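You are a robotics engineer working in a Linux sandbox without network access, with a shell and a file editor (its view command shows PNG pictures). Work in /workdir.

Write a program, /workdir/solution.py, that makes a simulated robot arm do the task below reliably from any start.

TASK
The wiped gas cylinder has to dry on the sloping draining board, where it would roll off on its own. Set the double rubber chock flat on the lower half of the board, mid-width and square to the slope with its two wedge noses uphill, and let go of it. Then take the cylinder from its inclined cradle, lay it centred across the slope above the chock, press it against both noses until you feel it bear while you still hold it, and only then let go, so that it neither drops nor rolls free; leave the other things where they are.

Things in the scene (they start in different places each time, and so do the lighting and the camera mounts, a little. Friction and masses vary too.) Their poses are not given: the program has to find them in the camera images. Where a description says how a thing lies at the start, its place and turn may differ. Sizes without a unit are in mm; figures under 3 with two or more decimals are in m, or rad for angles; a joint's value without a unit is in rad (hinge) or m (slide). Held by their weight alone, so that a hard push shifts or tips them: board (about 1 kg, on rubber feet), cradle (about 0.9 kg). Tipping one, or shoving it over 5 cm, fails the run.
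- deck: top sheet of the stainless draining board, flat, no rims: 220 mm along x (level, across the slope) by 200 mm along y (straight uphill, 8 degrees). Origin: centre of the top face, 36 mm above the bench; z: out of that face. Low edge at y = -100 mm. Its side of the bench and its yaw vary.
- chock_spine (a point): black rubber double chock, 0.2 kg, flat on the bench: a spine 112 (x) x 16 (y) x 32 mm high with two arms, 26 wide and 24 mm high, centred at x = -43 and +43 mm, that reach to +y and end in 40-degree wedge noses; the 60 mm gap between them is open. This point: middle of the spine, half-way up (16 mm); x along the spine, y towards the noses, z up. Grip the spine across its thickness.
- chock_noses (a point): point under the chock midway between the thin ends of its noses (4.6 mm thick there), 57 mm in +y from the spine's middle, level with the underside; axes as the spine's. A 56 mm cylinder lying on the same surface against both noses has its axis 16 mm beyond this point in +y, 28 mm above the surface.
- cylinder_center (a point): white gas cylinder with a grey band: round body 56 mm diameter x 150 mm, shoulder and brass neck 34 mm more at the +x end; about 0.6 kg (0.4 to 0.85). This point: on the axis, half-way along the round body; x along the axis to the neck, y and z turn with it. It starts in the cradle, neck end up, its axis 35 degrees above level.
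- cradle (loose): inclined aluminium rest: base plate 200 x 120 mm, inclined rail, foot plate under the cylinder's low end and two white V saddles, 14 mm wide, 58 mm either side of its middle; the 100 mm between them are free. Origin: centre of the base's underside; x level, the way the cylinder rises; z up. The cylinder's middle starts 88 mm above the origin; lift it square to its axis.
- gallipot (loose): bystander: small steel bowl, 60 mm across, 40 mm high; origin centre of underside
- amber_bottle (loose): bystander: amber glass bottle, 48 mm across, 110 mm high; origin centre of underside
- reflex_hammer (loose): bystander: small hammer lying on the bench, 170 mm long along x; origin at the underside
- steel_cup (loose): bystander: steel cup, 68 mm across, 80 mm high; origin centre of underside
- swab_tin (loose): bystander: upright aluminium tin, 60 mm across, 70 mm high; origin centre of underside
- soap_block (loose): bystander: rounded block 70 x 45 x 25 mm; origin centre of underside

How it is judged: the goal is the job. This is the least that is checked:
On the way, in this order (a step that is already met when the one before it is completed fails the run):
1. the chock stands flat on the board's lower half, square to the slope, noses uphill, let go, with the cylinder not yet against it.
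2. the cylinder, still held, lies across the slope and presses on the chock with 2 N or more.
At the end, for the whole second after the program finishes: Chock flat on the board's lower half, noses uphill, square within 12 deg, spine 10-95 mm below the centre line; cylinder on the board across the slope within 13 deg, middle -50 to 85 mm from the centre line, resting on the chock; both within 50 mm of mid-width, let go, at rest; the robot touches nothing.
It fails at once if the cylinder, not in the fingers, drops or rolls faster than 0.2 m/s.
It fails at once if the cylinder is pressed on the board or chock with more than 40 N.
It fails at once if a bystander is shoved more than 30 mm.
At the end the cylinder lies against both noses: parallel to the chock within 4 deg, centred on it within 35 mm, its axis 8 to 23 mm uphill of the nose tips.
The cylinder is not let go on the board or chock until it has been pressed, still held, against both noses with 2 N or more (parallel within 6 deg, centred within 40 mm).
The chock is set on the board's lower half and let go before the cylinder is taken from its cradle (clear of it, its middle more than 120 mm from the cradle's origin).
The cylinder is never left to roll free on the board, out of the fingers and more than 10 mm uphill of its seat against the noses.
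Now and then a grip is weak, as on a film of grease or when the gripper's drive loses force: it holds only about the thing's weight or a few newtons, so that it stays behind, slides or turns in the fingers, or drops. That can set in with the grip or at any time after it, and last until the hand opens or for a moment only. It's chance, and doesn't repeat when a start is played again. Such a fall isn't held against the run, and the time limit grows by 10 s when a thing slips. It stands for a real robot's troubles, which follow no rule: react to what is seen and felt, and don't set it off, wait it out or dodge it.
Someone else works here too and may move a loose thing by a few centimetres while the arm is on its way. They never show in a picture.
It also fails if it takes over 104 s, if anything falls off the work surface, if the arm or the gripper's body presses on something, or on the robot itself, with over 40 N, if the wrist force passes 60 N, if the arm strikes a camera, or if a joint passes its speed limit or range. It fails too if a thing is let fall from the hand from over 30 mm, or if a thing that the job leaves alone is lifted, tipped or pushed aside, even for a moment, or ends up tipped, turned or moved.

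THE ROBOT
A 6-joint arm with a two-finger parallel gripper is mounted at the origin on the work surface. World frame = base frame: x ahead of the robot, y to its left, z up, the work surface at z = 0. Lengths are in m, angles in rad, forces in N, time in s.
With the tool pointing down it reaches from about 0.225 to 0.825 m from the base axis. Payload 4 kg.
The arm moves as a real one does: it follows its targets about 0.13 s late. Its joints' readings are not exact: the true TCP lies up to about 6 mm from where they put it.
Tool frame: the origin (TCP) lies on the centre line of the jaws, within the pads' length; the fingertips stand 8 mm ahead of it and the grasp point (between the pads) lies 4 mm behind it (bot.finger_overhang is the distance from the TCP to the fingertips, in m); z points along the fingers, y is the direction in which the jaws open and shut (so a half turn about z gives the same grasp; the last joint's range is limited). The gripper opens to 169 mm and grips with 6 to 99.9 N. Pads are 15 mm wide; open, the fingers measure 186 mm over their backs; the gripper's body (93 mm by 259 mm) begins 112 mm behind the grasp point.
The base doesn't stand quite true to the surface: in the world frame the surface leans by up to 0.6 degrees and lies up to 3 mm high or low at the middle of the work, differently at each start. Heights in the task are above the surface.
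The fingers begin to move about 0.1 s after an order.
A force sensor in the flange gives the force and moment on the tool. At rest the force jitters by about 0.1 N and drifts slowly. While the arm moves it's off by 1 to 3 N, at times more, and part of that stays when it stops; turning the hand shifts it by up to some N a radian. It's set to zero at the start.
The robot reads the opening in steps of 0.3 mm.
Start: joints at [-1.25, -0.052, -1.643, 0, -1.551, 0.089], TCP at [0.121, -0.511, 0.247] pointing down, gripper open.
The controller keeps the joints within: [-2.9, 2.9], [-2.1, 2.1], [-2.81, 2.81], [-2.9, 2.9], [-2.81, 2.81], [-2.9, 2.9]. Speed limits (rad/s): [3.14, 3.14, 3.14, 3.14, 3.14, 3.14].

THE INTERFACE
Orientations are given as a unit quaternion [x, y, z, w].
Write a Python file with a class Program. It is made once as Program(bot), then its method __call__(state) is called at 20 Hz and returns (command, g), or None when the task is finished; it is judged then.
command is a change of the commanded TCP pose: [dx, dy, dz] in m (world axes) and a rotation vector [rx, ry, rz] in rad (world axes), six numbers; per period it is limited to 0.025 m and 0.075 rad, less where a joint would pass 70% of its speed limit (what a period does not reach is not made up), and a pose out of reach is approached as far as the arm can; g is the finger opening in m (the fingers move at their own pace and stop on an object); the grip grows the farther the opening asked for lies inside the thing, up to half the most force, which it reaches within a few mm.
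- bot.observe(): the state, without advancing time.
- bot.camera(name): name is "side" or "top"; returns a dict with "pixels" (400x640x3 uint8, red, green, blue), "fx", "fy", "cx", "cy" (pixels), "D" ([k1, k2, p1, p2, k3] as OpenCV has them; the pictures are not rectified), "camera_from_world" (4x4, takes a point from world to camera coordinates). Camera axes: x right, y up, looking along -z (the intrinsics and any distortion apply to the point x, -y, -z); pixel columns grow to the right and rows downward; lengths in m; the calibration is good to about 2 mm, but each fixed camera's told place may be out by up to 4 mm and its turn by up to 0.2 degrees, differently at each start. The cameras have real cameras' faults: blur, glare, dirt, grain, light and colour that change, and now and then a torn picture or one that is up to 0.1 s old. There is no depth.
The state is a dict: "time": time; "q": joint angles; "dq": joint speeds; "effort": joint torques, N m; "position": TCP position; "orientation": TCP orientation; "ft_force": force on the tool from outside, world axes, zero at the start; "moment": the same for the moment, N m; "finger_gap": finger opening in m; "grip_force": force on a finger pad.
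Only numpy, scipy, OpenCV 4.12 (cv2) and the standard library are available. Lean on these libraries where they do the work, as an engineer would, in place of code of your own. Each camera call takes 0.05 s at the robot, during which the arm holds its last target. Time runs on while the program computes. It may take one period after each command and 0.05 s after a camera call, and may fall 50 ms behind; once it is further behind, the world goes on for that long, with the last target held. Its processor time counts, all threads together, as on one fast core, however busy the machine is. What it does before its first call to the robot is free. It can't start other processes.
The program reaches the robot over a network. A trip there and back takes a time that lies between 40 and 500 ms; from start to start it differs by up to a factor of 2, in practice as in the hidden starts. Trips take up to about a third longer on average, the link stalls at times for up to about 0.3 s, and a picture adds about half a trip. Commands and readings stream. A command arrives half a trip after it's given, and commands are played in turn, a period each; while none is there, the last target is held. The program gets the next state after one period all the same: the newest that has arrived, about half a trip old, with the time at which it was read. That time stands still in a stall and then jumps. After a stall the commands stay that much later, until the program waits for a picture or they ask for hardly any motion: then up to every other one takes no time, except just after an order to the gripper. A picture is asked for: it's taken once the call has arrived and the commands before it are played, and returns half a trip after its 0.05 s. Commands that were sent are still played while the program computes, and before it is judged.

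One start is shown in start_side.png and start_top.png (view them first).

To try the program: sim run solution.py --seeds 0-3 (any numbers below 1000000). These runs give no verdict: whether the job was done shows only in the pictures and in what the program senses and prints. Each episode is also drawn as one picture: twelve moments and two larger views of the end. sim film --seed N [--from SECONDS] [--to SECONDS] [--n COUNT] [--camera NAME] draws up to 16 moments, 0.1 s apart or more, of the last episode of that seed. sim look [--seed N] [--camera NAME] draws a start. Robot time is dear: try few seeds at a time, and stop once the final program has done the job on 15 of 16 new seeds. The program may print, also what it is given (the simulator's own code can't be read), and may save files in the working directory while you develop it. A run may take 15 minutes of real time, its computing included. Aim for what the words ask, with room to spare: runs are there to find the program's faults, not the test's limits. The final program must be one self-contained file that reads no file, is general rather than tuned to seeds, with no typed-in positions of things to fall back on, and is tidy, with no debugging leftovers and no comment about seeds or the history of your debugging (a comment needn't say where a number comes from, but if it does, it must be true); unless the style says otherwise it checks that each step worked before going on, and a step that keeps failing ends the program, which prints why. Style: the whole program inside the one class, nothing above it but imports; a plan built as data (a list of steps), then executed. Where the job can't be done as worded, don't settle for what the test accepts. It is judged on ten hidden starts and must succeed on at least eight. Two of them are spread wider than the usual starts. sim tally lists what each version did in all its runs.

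```bash
cd /workdir; ls -la; sim --help; nproc; python3 -V
```

View /workdir/start_side.png

View /workdir/start_top.png

```text
total 588
drwxr-xr-x  3 agent agent   4096 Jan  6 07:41 .
drwxr-xr-x 23 root  root    4096 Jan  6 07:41 ..
drwxr-xr-x  2 agent agent   4096 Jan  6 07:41 pics
-rw-r--r--  1 agent agent 317815 Jan  1  1970 start_side.png
-rw-r--r--  1 agent agent 268795 Jan  1  1970 start_top.png
usage: sim [-h] {run,look,film,tally} ...

positional arguments:
  {run,look,film,tally}

options:
  -h, --help            show this help message and exit
4
Python 3.13.15
```

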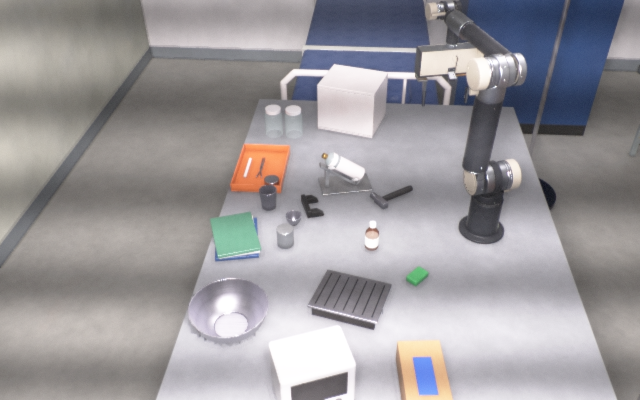

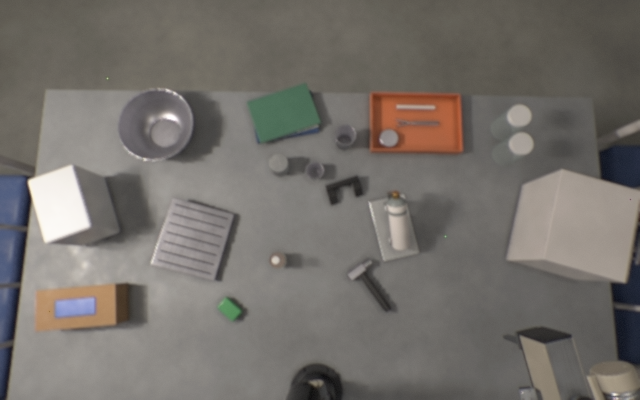

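```bash
cd /workdir; for c in run look film tally; do sim $c --help; done; ls pics; python3 -c "import cv2,scipy,numpy;print(cv2.__version__,scipy.__version__,numpy.__version__)"; python3 -c "import matplotlib"; sim look --seed 1
```

```text
usage: sim run [-h] [--seeds SEEDS] [--film] program

positional arguments:
  program

options:
  -h, --help     show this help message and exit
  --seeds SEEDS
  --film
usage: sim look [-h] [--seed SEED] [--camera CAMERA]

options:
  -h, --help       show this help message and exit
  --seed SEED
  --camera CAMERA
usage: sim film [-h] [--seed SEED] [--from START] [--to STOP] [--n N]
                [--camera CAMERA]

options:
  -h, --help       show this help message and exit
  --seed SEED
  --from START
  --to STOP
  --n N
  --camera CAMERA
usage: sim tally [-h] [program]

positional arguments:
  program

options:
  -h, --help  show this help message and exit
4.12.0 1.16.1 2.3.5
picture: /workdir/pics/look_1.png
Traceback (most recent call last):
  File "<string>", line 1, in <module>
    import matplotlib
ModuleNotFoundError: No module named 'matplotlib'
```

```bash
cd /workdir; mkdir -p data; cat > capture.py <<'E'
import numpy as np, pickle, time, os
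class Program:
    def __init__(s,bot):
        s.bot=bot
    def __call__(s,st):
        out={'st':st,'side':[],'top':[]}
        ts=[]
        for i in range(4):
            for n in('top','side'):
                out[n].append(s.bot.camera(n)); ts.append(s.bot.observe()['time'])
        k=len(os.listdir('/workdir/data'))
        pickle.dump(out,open('/workdir/data/c%d.pkl'%time.time_ns(),'wb'))
        print(ts)
        print(st, [a for a in dir(s.bot) if a[0]!='_'])
        for n in('top','side'): print({k:v for k,v in out[n][0].items() if k!='pixels'})
        return None
E
time sim run capture.py --seeds 0-1; ls -la data pics
```

View /workdir/pics/look_1.png

```text
seed 0: ran (4.35 s)
  peaks (forces smoothed over 0.04 s; joint_speed as a share of its limit): {'wrist_N': 0.04, 'joint_speed': 0.0}
  printed:
    [0.2667, 0.65, 1.0417, 1.45, 1.825, 2.225, 2.5833, 2.9417]
    {'time': 0.0, 'q': array([-1.25041866, -0.05253184, -1.64324683,  0.00352318, -1.54921489,
            0.08864962]), 'dq': array([ 1.63278037e-03, -8.90256773e-04, -2.05805764e-03, -1.05056991e-03,
           -2.59700051e-03,  8.49849353e-05]), 'effort': array([ 1.31189471e+00, -2.45546284e+01,  2.66803399e+01, -1.35030447e+00,
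           -2.06126118e-02,  9.98620314e-02]), 'position': array([ 0.12198553, -0.51113208,  0.24631353]), 'orientation': array([ 0.7840867 , -0.62064825,  0.00166151, -0.0010161 ]), 'ft_force': array([0., 0., 0.]), 'moment': array([-3.22737536e-05, -4.54102024e-04,  2.74691037e-04]), 'grip_force': 0.0, 'finger_gap': 0.16905799999999999} ['PlanningError', 'camera', 'finger_overhang', 'observe']
    {'fx': 392.13, 'fy': 391.63, 'cx': 325.23, 'cy': 207.35, 'D': array([-0.04974,  0.06047,  0.00043,  0.00074, -0.02034]), 'camera_from_world': array([[-0.00590727, -0.99997611, -0.00358876, -0.01194731],
           [ 0.99117888, -0.00633039,  0.13237955, -0.55978891],
           [-0.13239911, -0.0027751 ,  0.9911926 , -1.18341394],
           [ 0.        ,  0.        ,  0.        ,  1.        ]])}
    {'fx': 605.4, 'fy': 605.4, 'cx': 328.0, 'cy': 205.0, 'D': array([0.0334, 0.    , 0.    , 0.    , 0.    ]), 'camera_from_world': array([[-0.9963425 , -0.08412211,  0.01500319,  0.54940857],
           [ 0.06341605, -0.6102647 ,  0.78965524, -0.10628211],
           [-0.05727155,  0.78771852,  0.61336735, -2.19210323],
           [ 0.        ,  0.        ,  0.        ,  1.        ]])}
seed 1: ran (4.43 s)
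  peaks (forces smoothed over 0.04 s; joint_speed as a share of its limit): {'wrist_N': 0.02, 'joint_speed': 0.0}
  printed:
    [0.2583, 0.6833, 1.075, 1.4583, 1.8333, 2.2333, 2.6333, 3.0]
    {'time': 0.0, 'q': array([-1.25013782, -0.05251704, -1.6432691 ,  0.00358004, -1.54920664,
            0.08879775]), 'dq': array([-3.69578022e-04,  5.04731869e-04, -2.11070054e-03,  6.16579250e-05,
            2.35546074e-03,  2.27004887e-03]), 'effort': array([ 1.85100836e+00, -2.46820472e+01,  2.66672656e+01, -1.33968766e+00,
           -1.91221594e-02,  6.08249672e-02]), 'position': array([ 0.12214802, -0.51108571,  0.24629074]), 'orientation': array([ 0.78412746, -0.62059669,  0.00166483, -0.00104812]), 'ft_force': array([0., 0., 0.]), 'moment': array([0.0052633 , 0.00350866, 0.00198327]), 'grip_force': 0.0, 'finger_gap': 0.16905799999999999} ['PlanningError', 'camera', 'finger_overhang', 'observe']
    {'fx': 392.13, 'fy': 391.63, 'cx': 325.23, 'cy': 207.35, 'D': array([-0.04974,  0.06047,  0.00043,  0.00074, -0.02034]), 'camera_from_world': array([[-2.00858429e-02, -9.99796875e-01, -1.66338042e-03,
             8.68963727e-03],
           [ 9.90928954e-01, -2.01287465e-02,  1.32870773e-01,
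            -5.58322796e-01],
           [-1.32877265e-01,  1.02052964e-03,  9.91131975e-01,
            -1.20473552e+00],
           [ 0.00000000e+00,  0.00000000e+00,  0.00000000e+00,
             1.00000000e+00]])}
    {'fx': 605.4, 'fy': 605.4, 'cx': 328.0, 'cy': 205.0, 'D': array([0.0334, 0.    , 0.    , 0.    , 0.    ]), 'camera_from_world': array([[-0.99834327, -0.05671877, -0.00967993,  0.55087275],
           [ 0.02705511, -0.61121141,  0.79100483, -0.07853491],
           [-0.05078131,  0.78943245,  0.61173333, -2.21433611],
           [ 0.        ,  0.        ,  0.        ,  1.        ]])}
2 run
data:
total 12016
drwxr-xr-x 2 agent agent    4096 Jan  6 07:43 .
drwxr-xr-x 4 agent agent    4096 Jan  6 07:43 ..
-rw-r--r-- 1 agent agent 6147464 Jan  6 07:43 c1799221396999085749.pkl
-rw-r--r-- 1 agent agent 6147464 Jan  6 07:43 c1799221397765960698.pkl

pics:
total 324
drwxr-xr-x 2 agent agent   4096 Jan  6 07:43 .
drwxr-xr-x 4 agent agent   4096 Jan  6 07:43 ..
-rw-r--r-- 1 agent agent 320363 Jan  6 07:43 look_1.png

real	0m8.704s
user	0m0.031s
sys	0m0.012s
```

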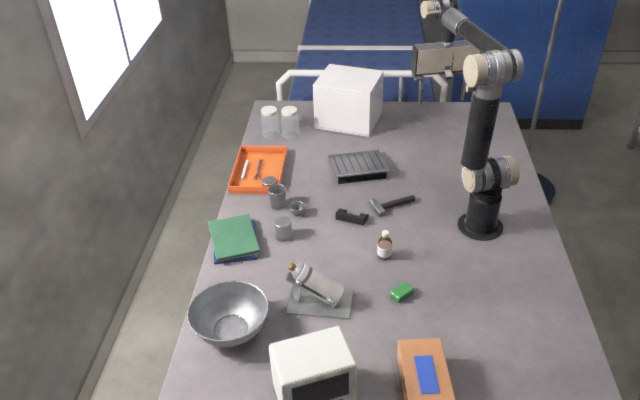

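```bash
cd /workdir; sed -i '/print(/d; s/range(4)/range(3)/' capture.py; i=0; for f in data/c*.pkl; do mv $f data/s$i.pkl; i=$((i+1)); done
for s in $(seq 2 19); do sim run capture.py --seeds $s >/dev/null; mv data/c*.pkl data/s$s.pkl; done
cat > sheet.py <<'E'
import pickle,cv2,numpy as np
for n,(y0,y1,x0,x1) in (('top',(100,340,100,500)),('side',(120,360,180,500))):
  for b in range(2):
    ims=[]
    for s in range(b*10,b*10+10):
        d=pickle.load(open(f'data/s{s}.pkl','rb'))
        im=d[n][0]['pixels'][y0:y1,x0:x1,::-1].copy()
        im=cv2.resize(im,None,fx=1.3,fy=1.3,interpolation=cv2.INTER_CUBIC)
        cv2.putText(im,str(s),(5,20),0,.7,(0,255,255),2); ims.append(im)
    ims+= [ims[0]*0]*2
    cv2.imwrite(f'pics/sheet_{n}{b}.png',np.vstack([np.hstack(ims[i:i+3]) for i in range(0,12,3)]))
E
python3 sheet.py
```

View /workdir/pics/sheet_top0.png

View /workdir/pics/sheet_top1.png

View /workdir/pics/sheet_side0.png

View /workdir/pics/sheet_side1.png

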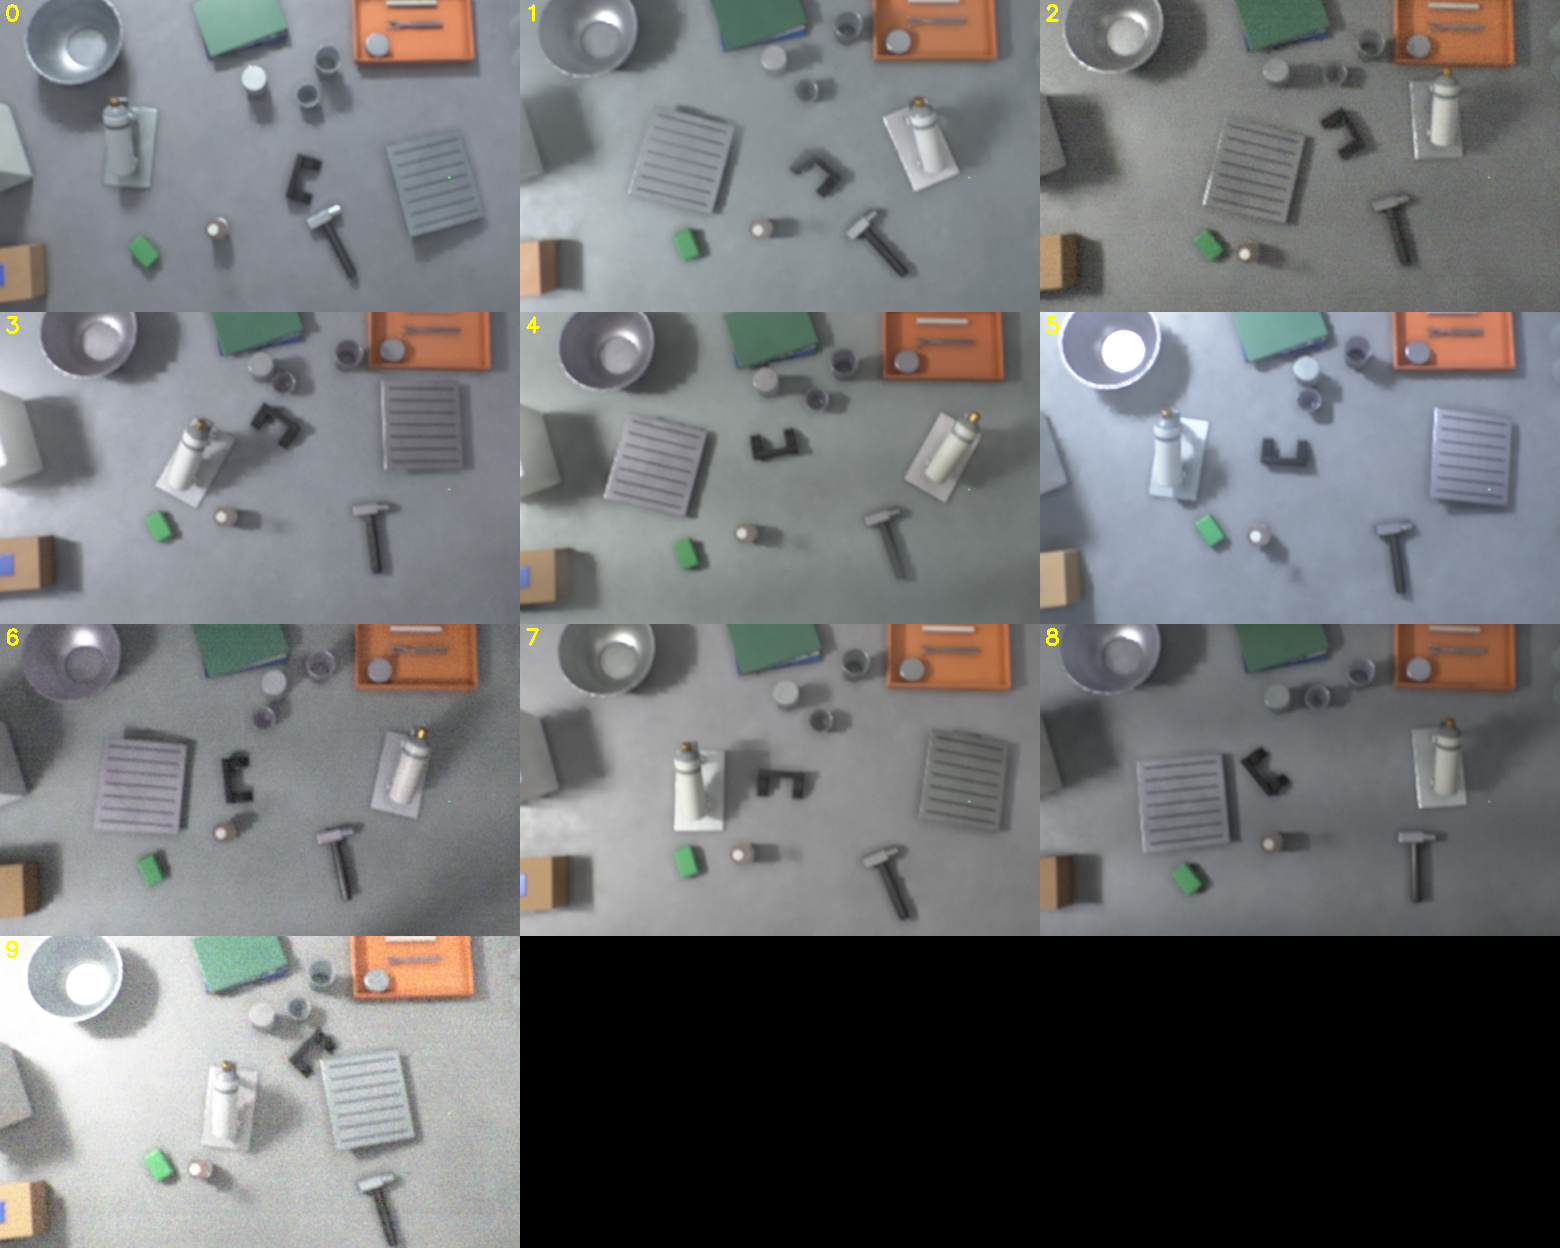

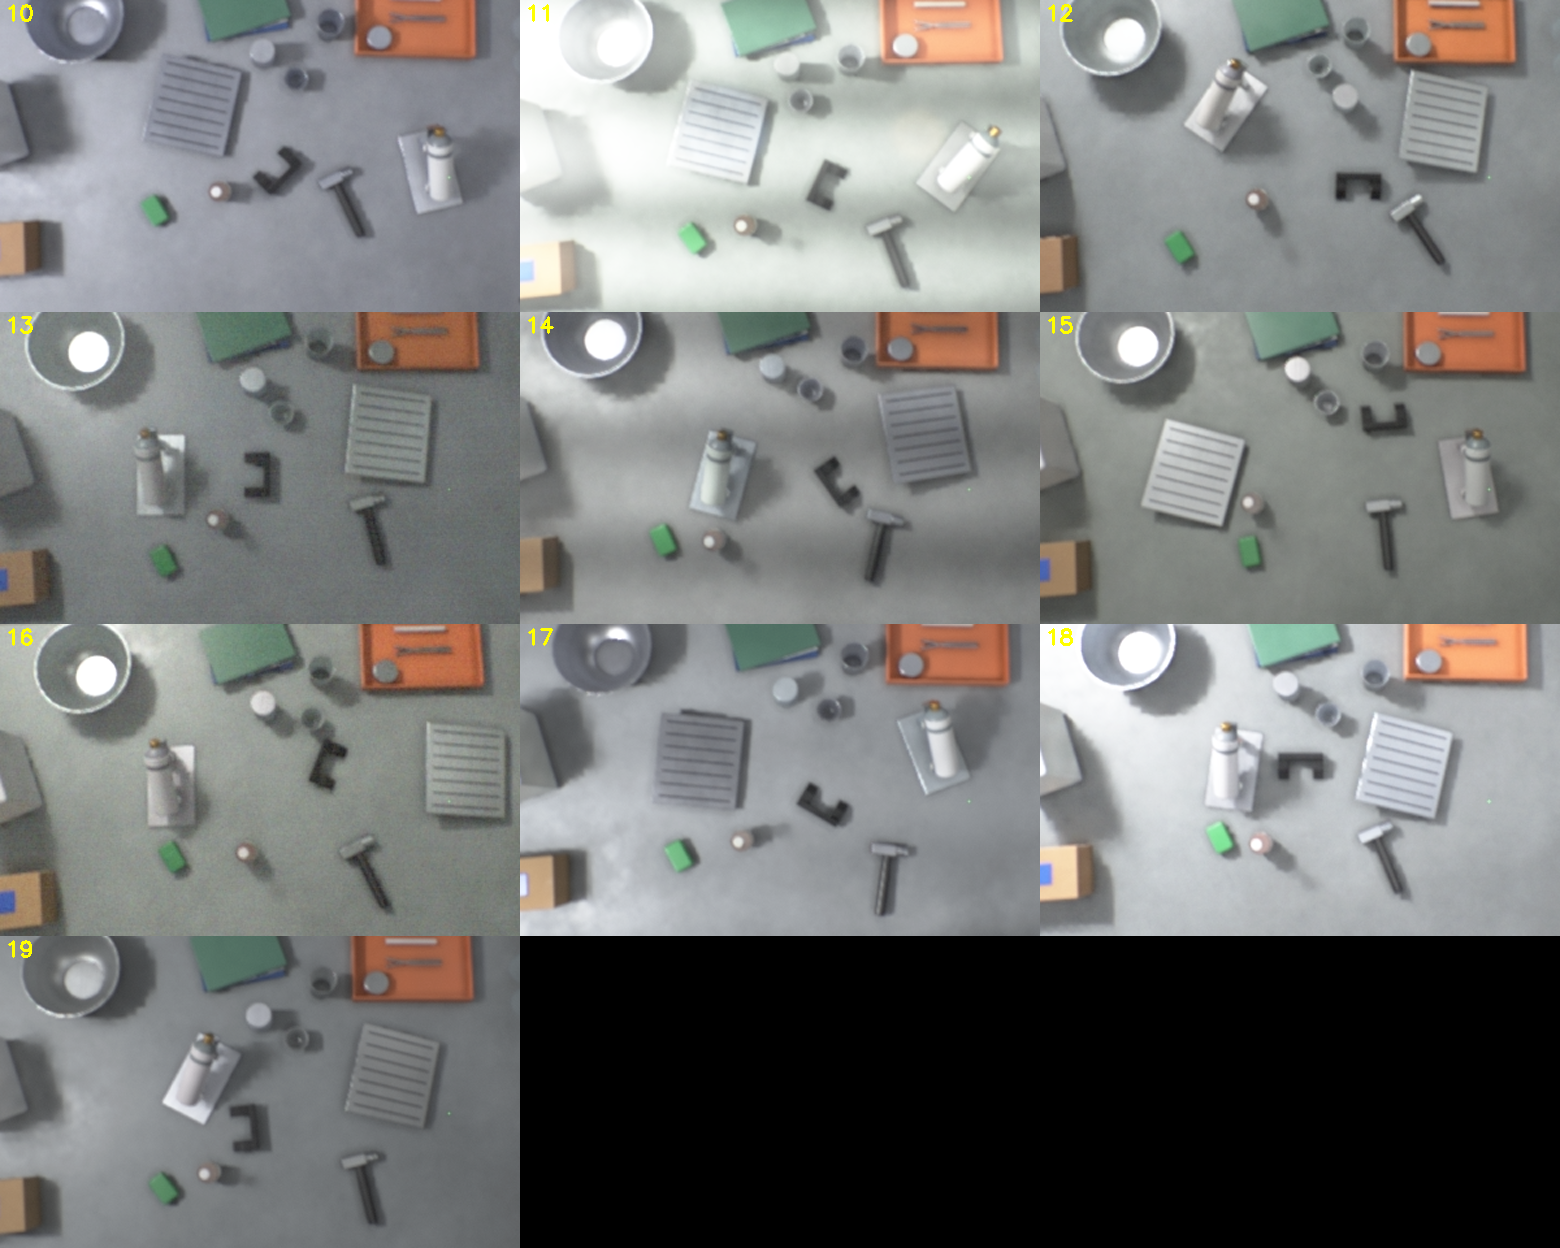

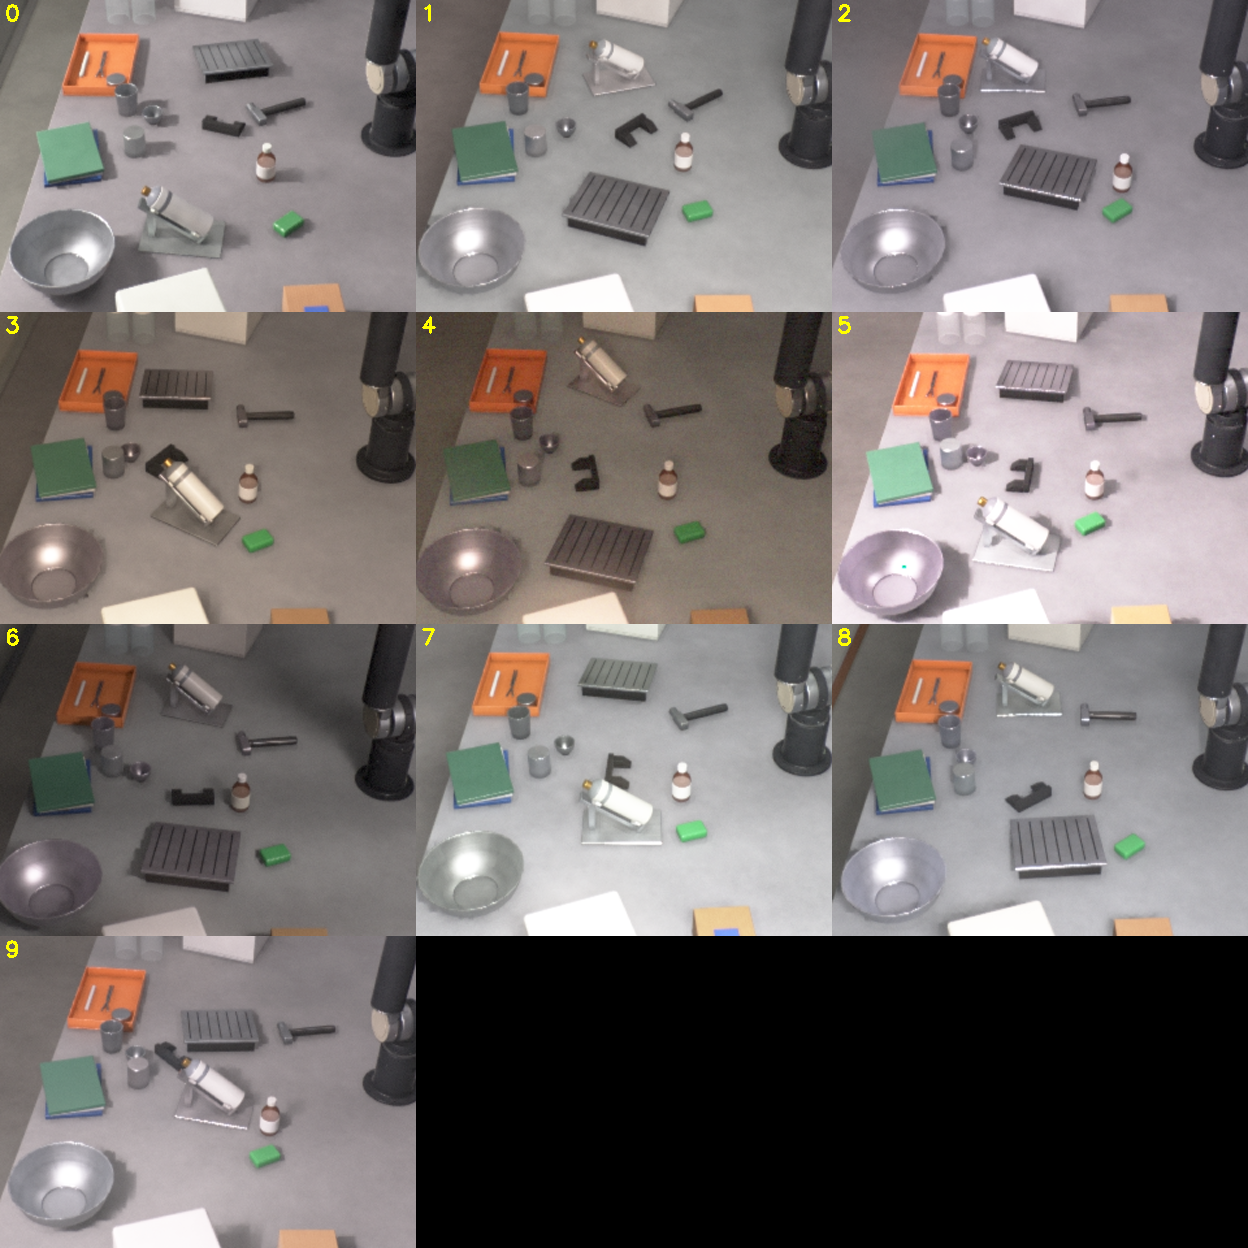

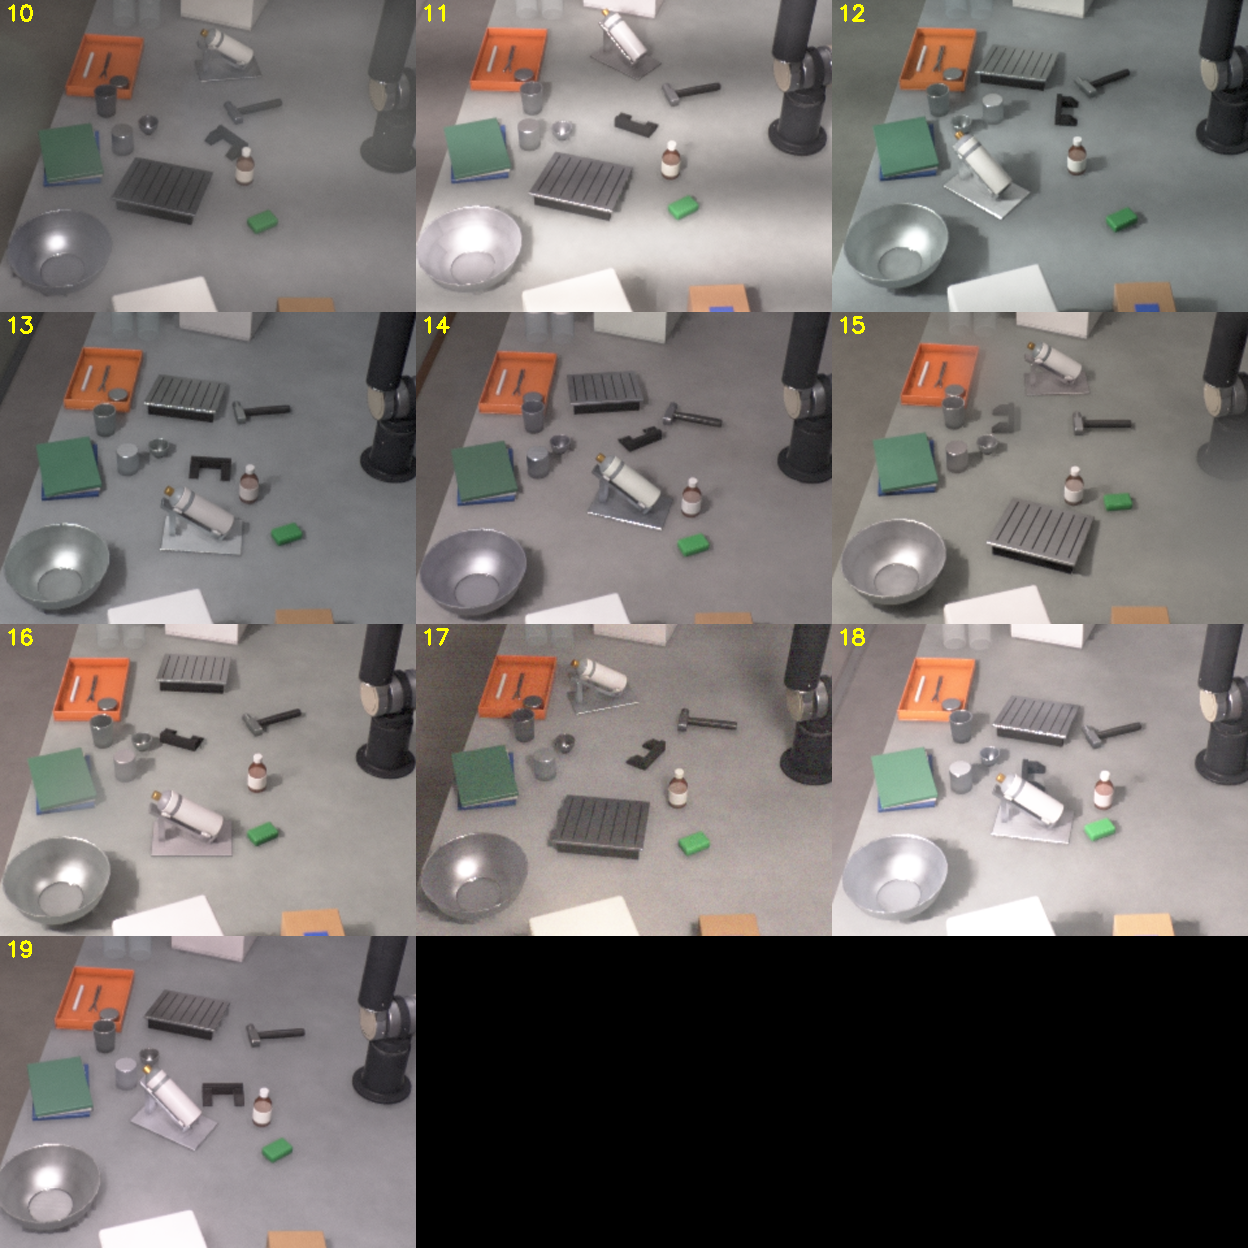

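```bash
cd /workdir; cat > zoom.py <<'E'
import pickle,cv2,numpy as np
def crop(s,n,cx,cy,r=50,k=5):
    d=pickle.load(open(f'data/s{s}.pkl','rb'))
    im=np.mean([f['pixels'] for f in d[n]],0)[cy-r:cy+r,cx-r:cx+r,::-1]
    im=np.clip(im*200/np.percentile(im,98),0,255).astype('u1')
    return cv2.resize(im,None,fx=k,fy=k,interpolation=cv2.INTER_CUBIC)
r1=[crop(7,'top',238,222),crop(7,'side',335,265),crop(7,'top',442,220)]
r2=[crop(7,'side',337,165),crop(8,'top',212,238),crop(8,'side',353,290)]
r3=[crop(8,'top',410,212),crop(8,'side',330,170),crop(12,'side',295,255)]
cv2.imwrite('pics/z.png',np.vstack([np.hstack(r) for r in(r1,r2,r3)]))
E
python3 zoom.py
```

View /workdir/pics/z.png

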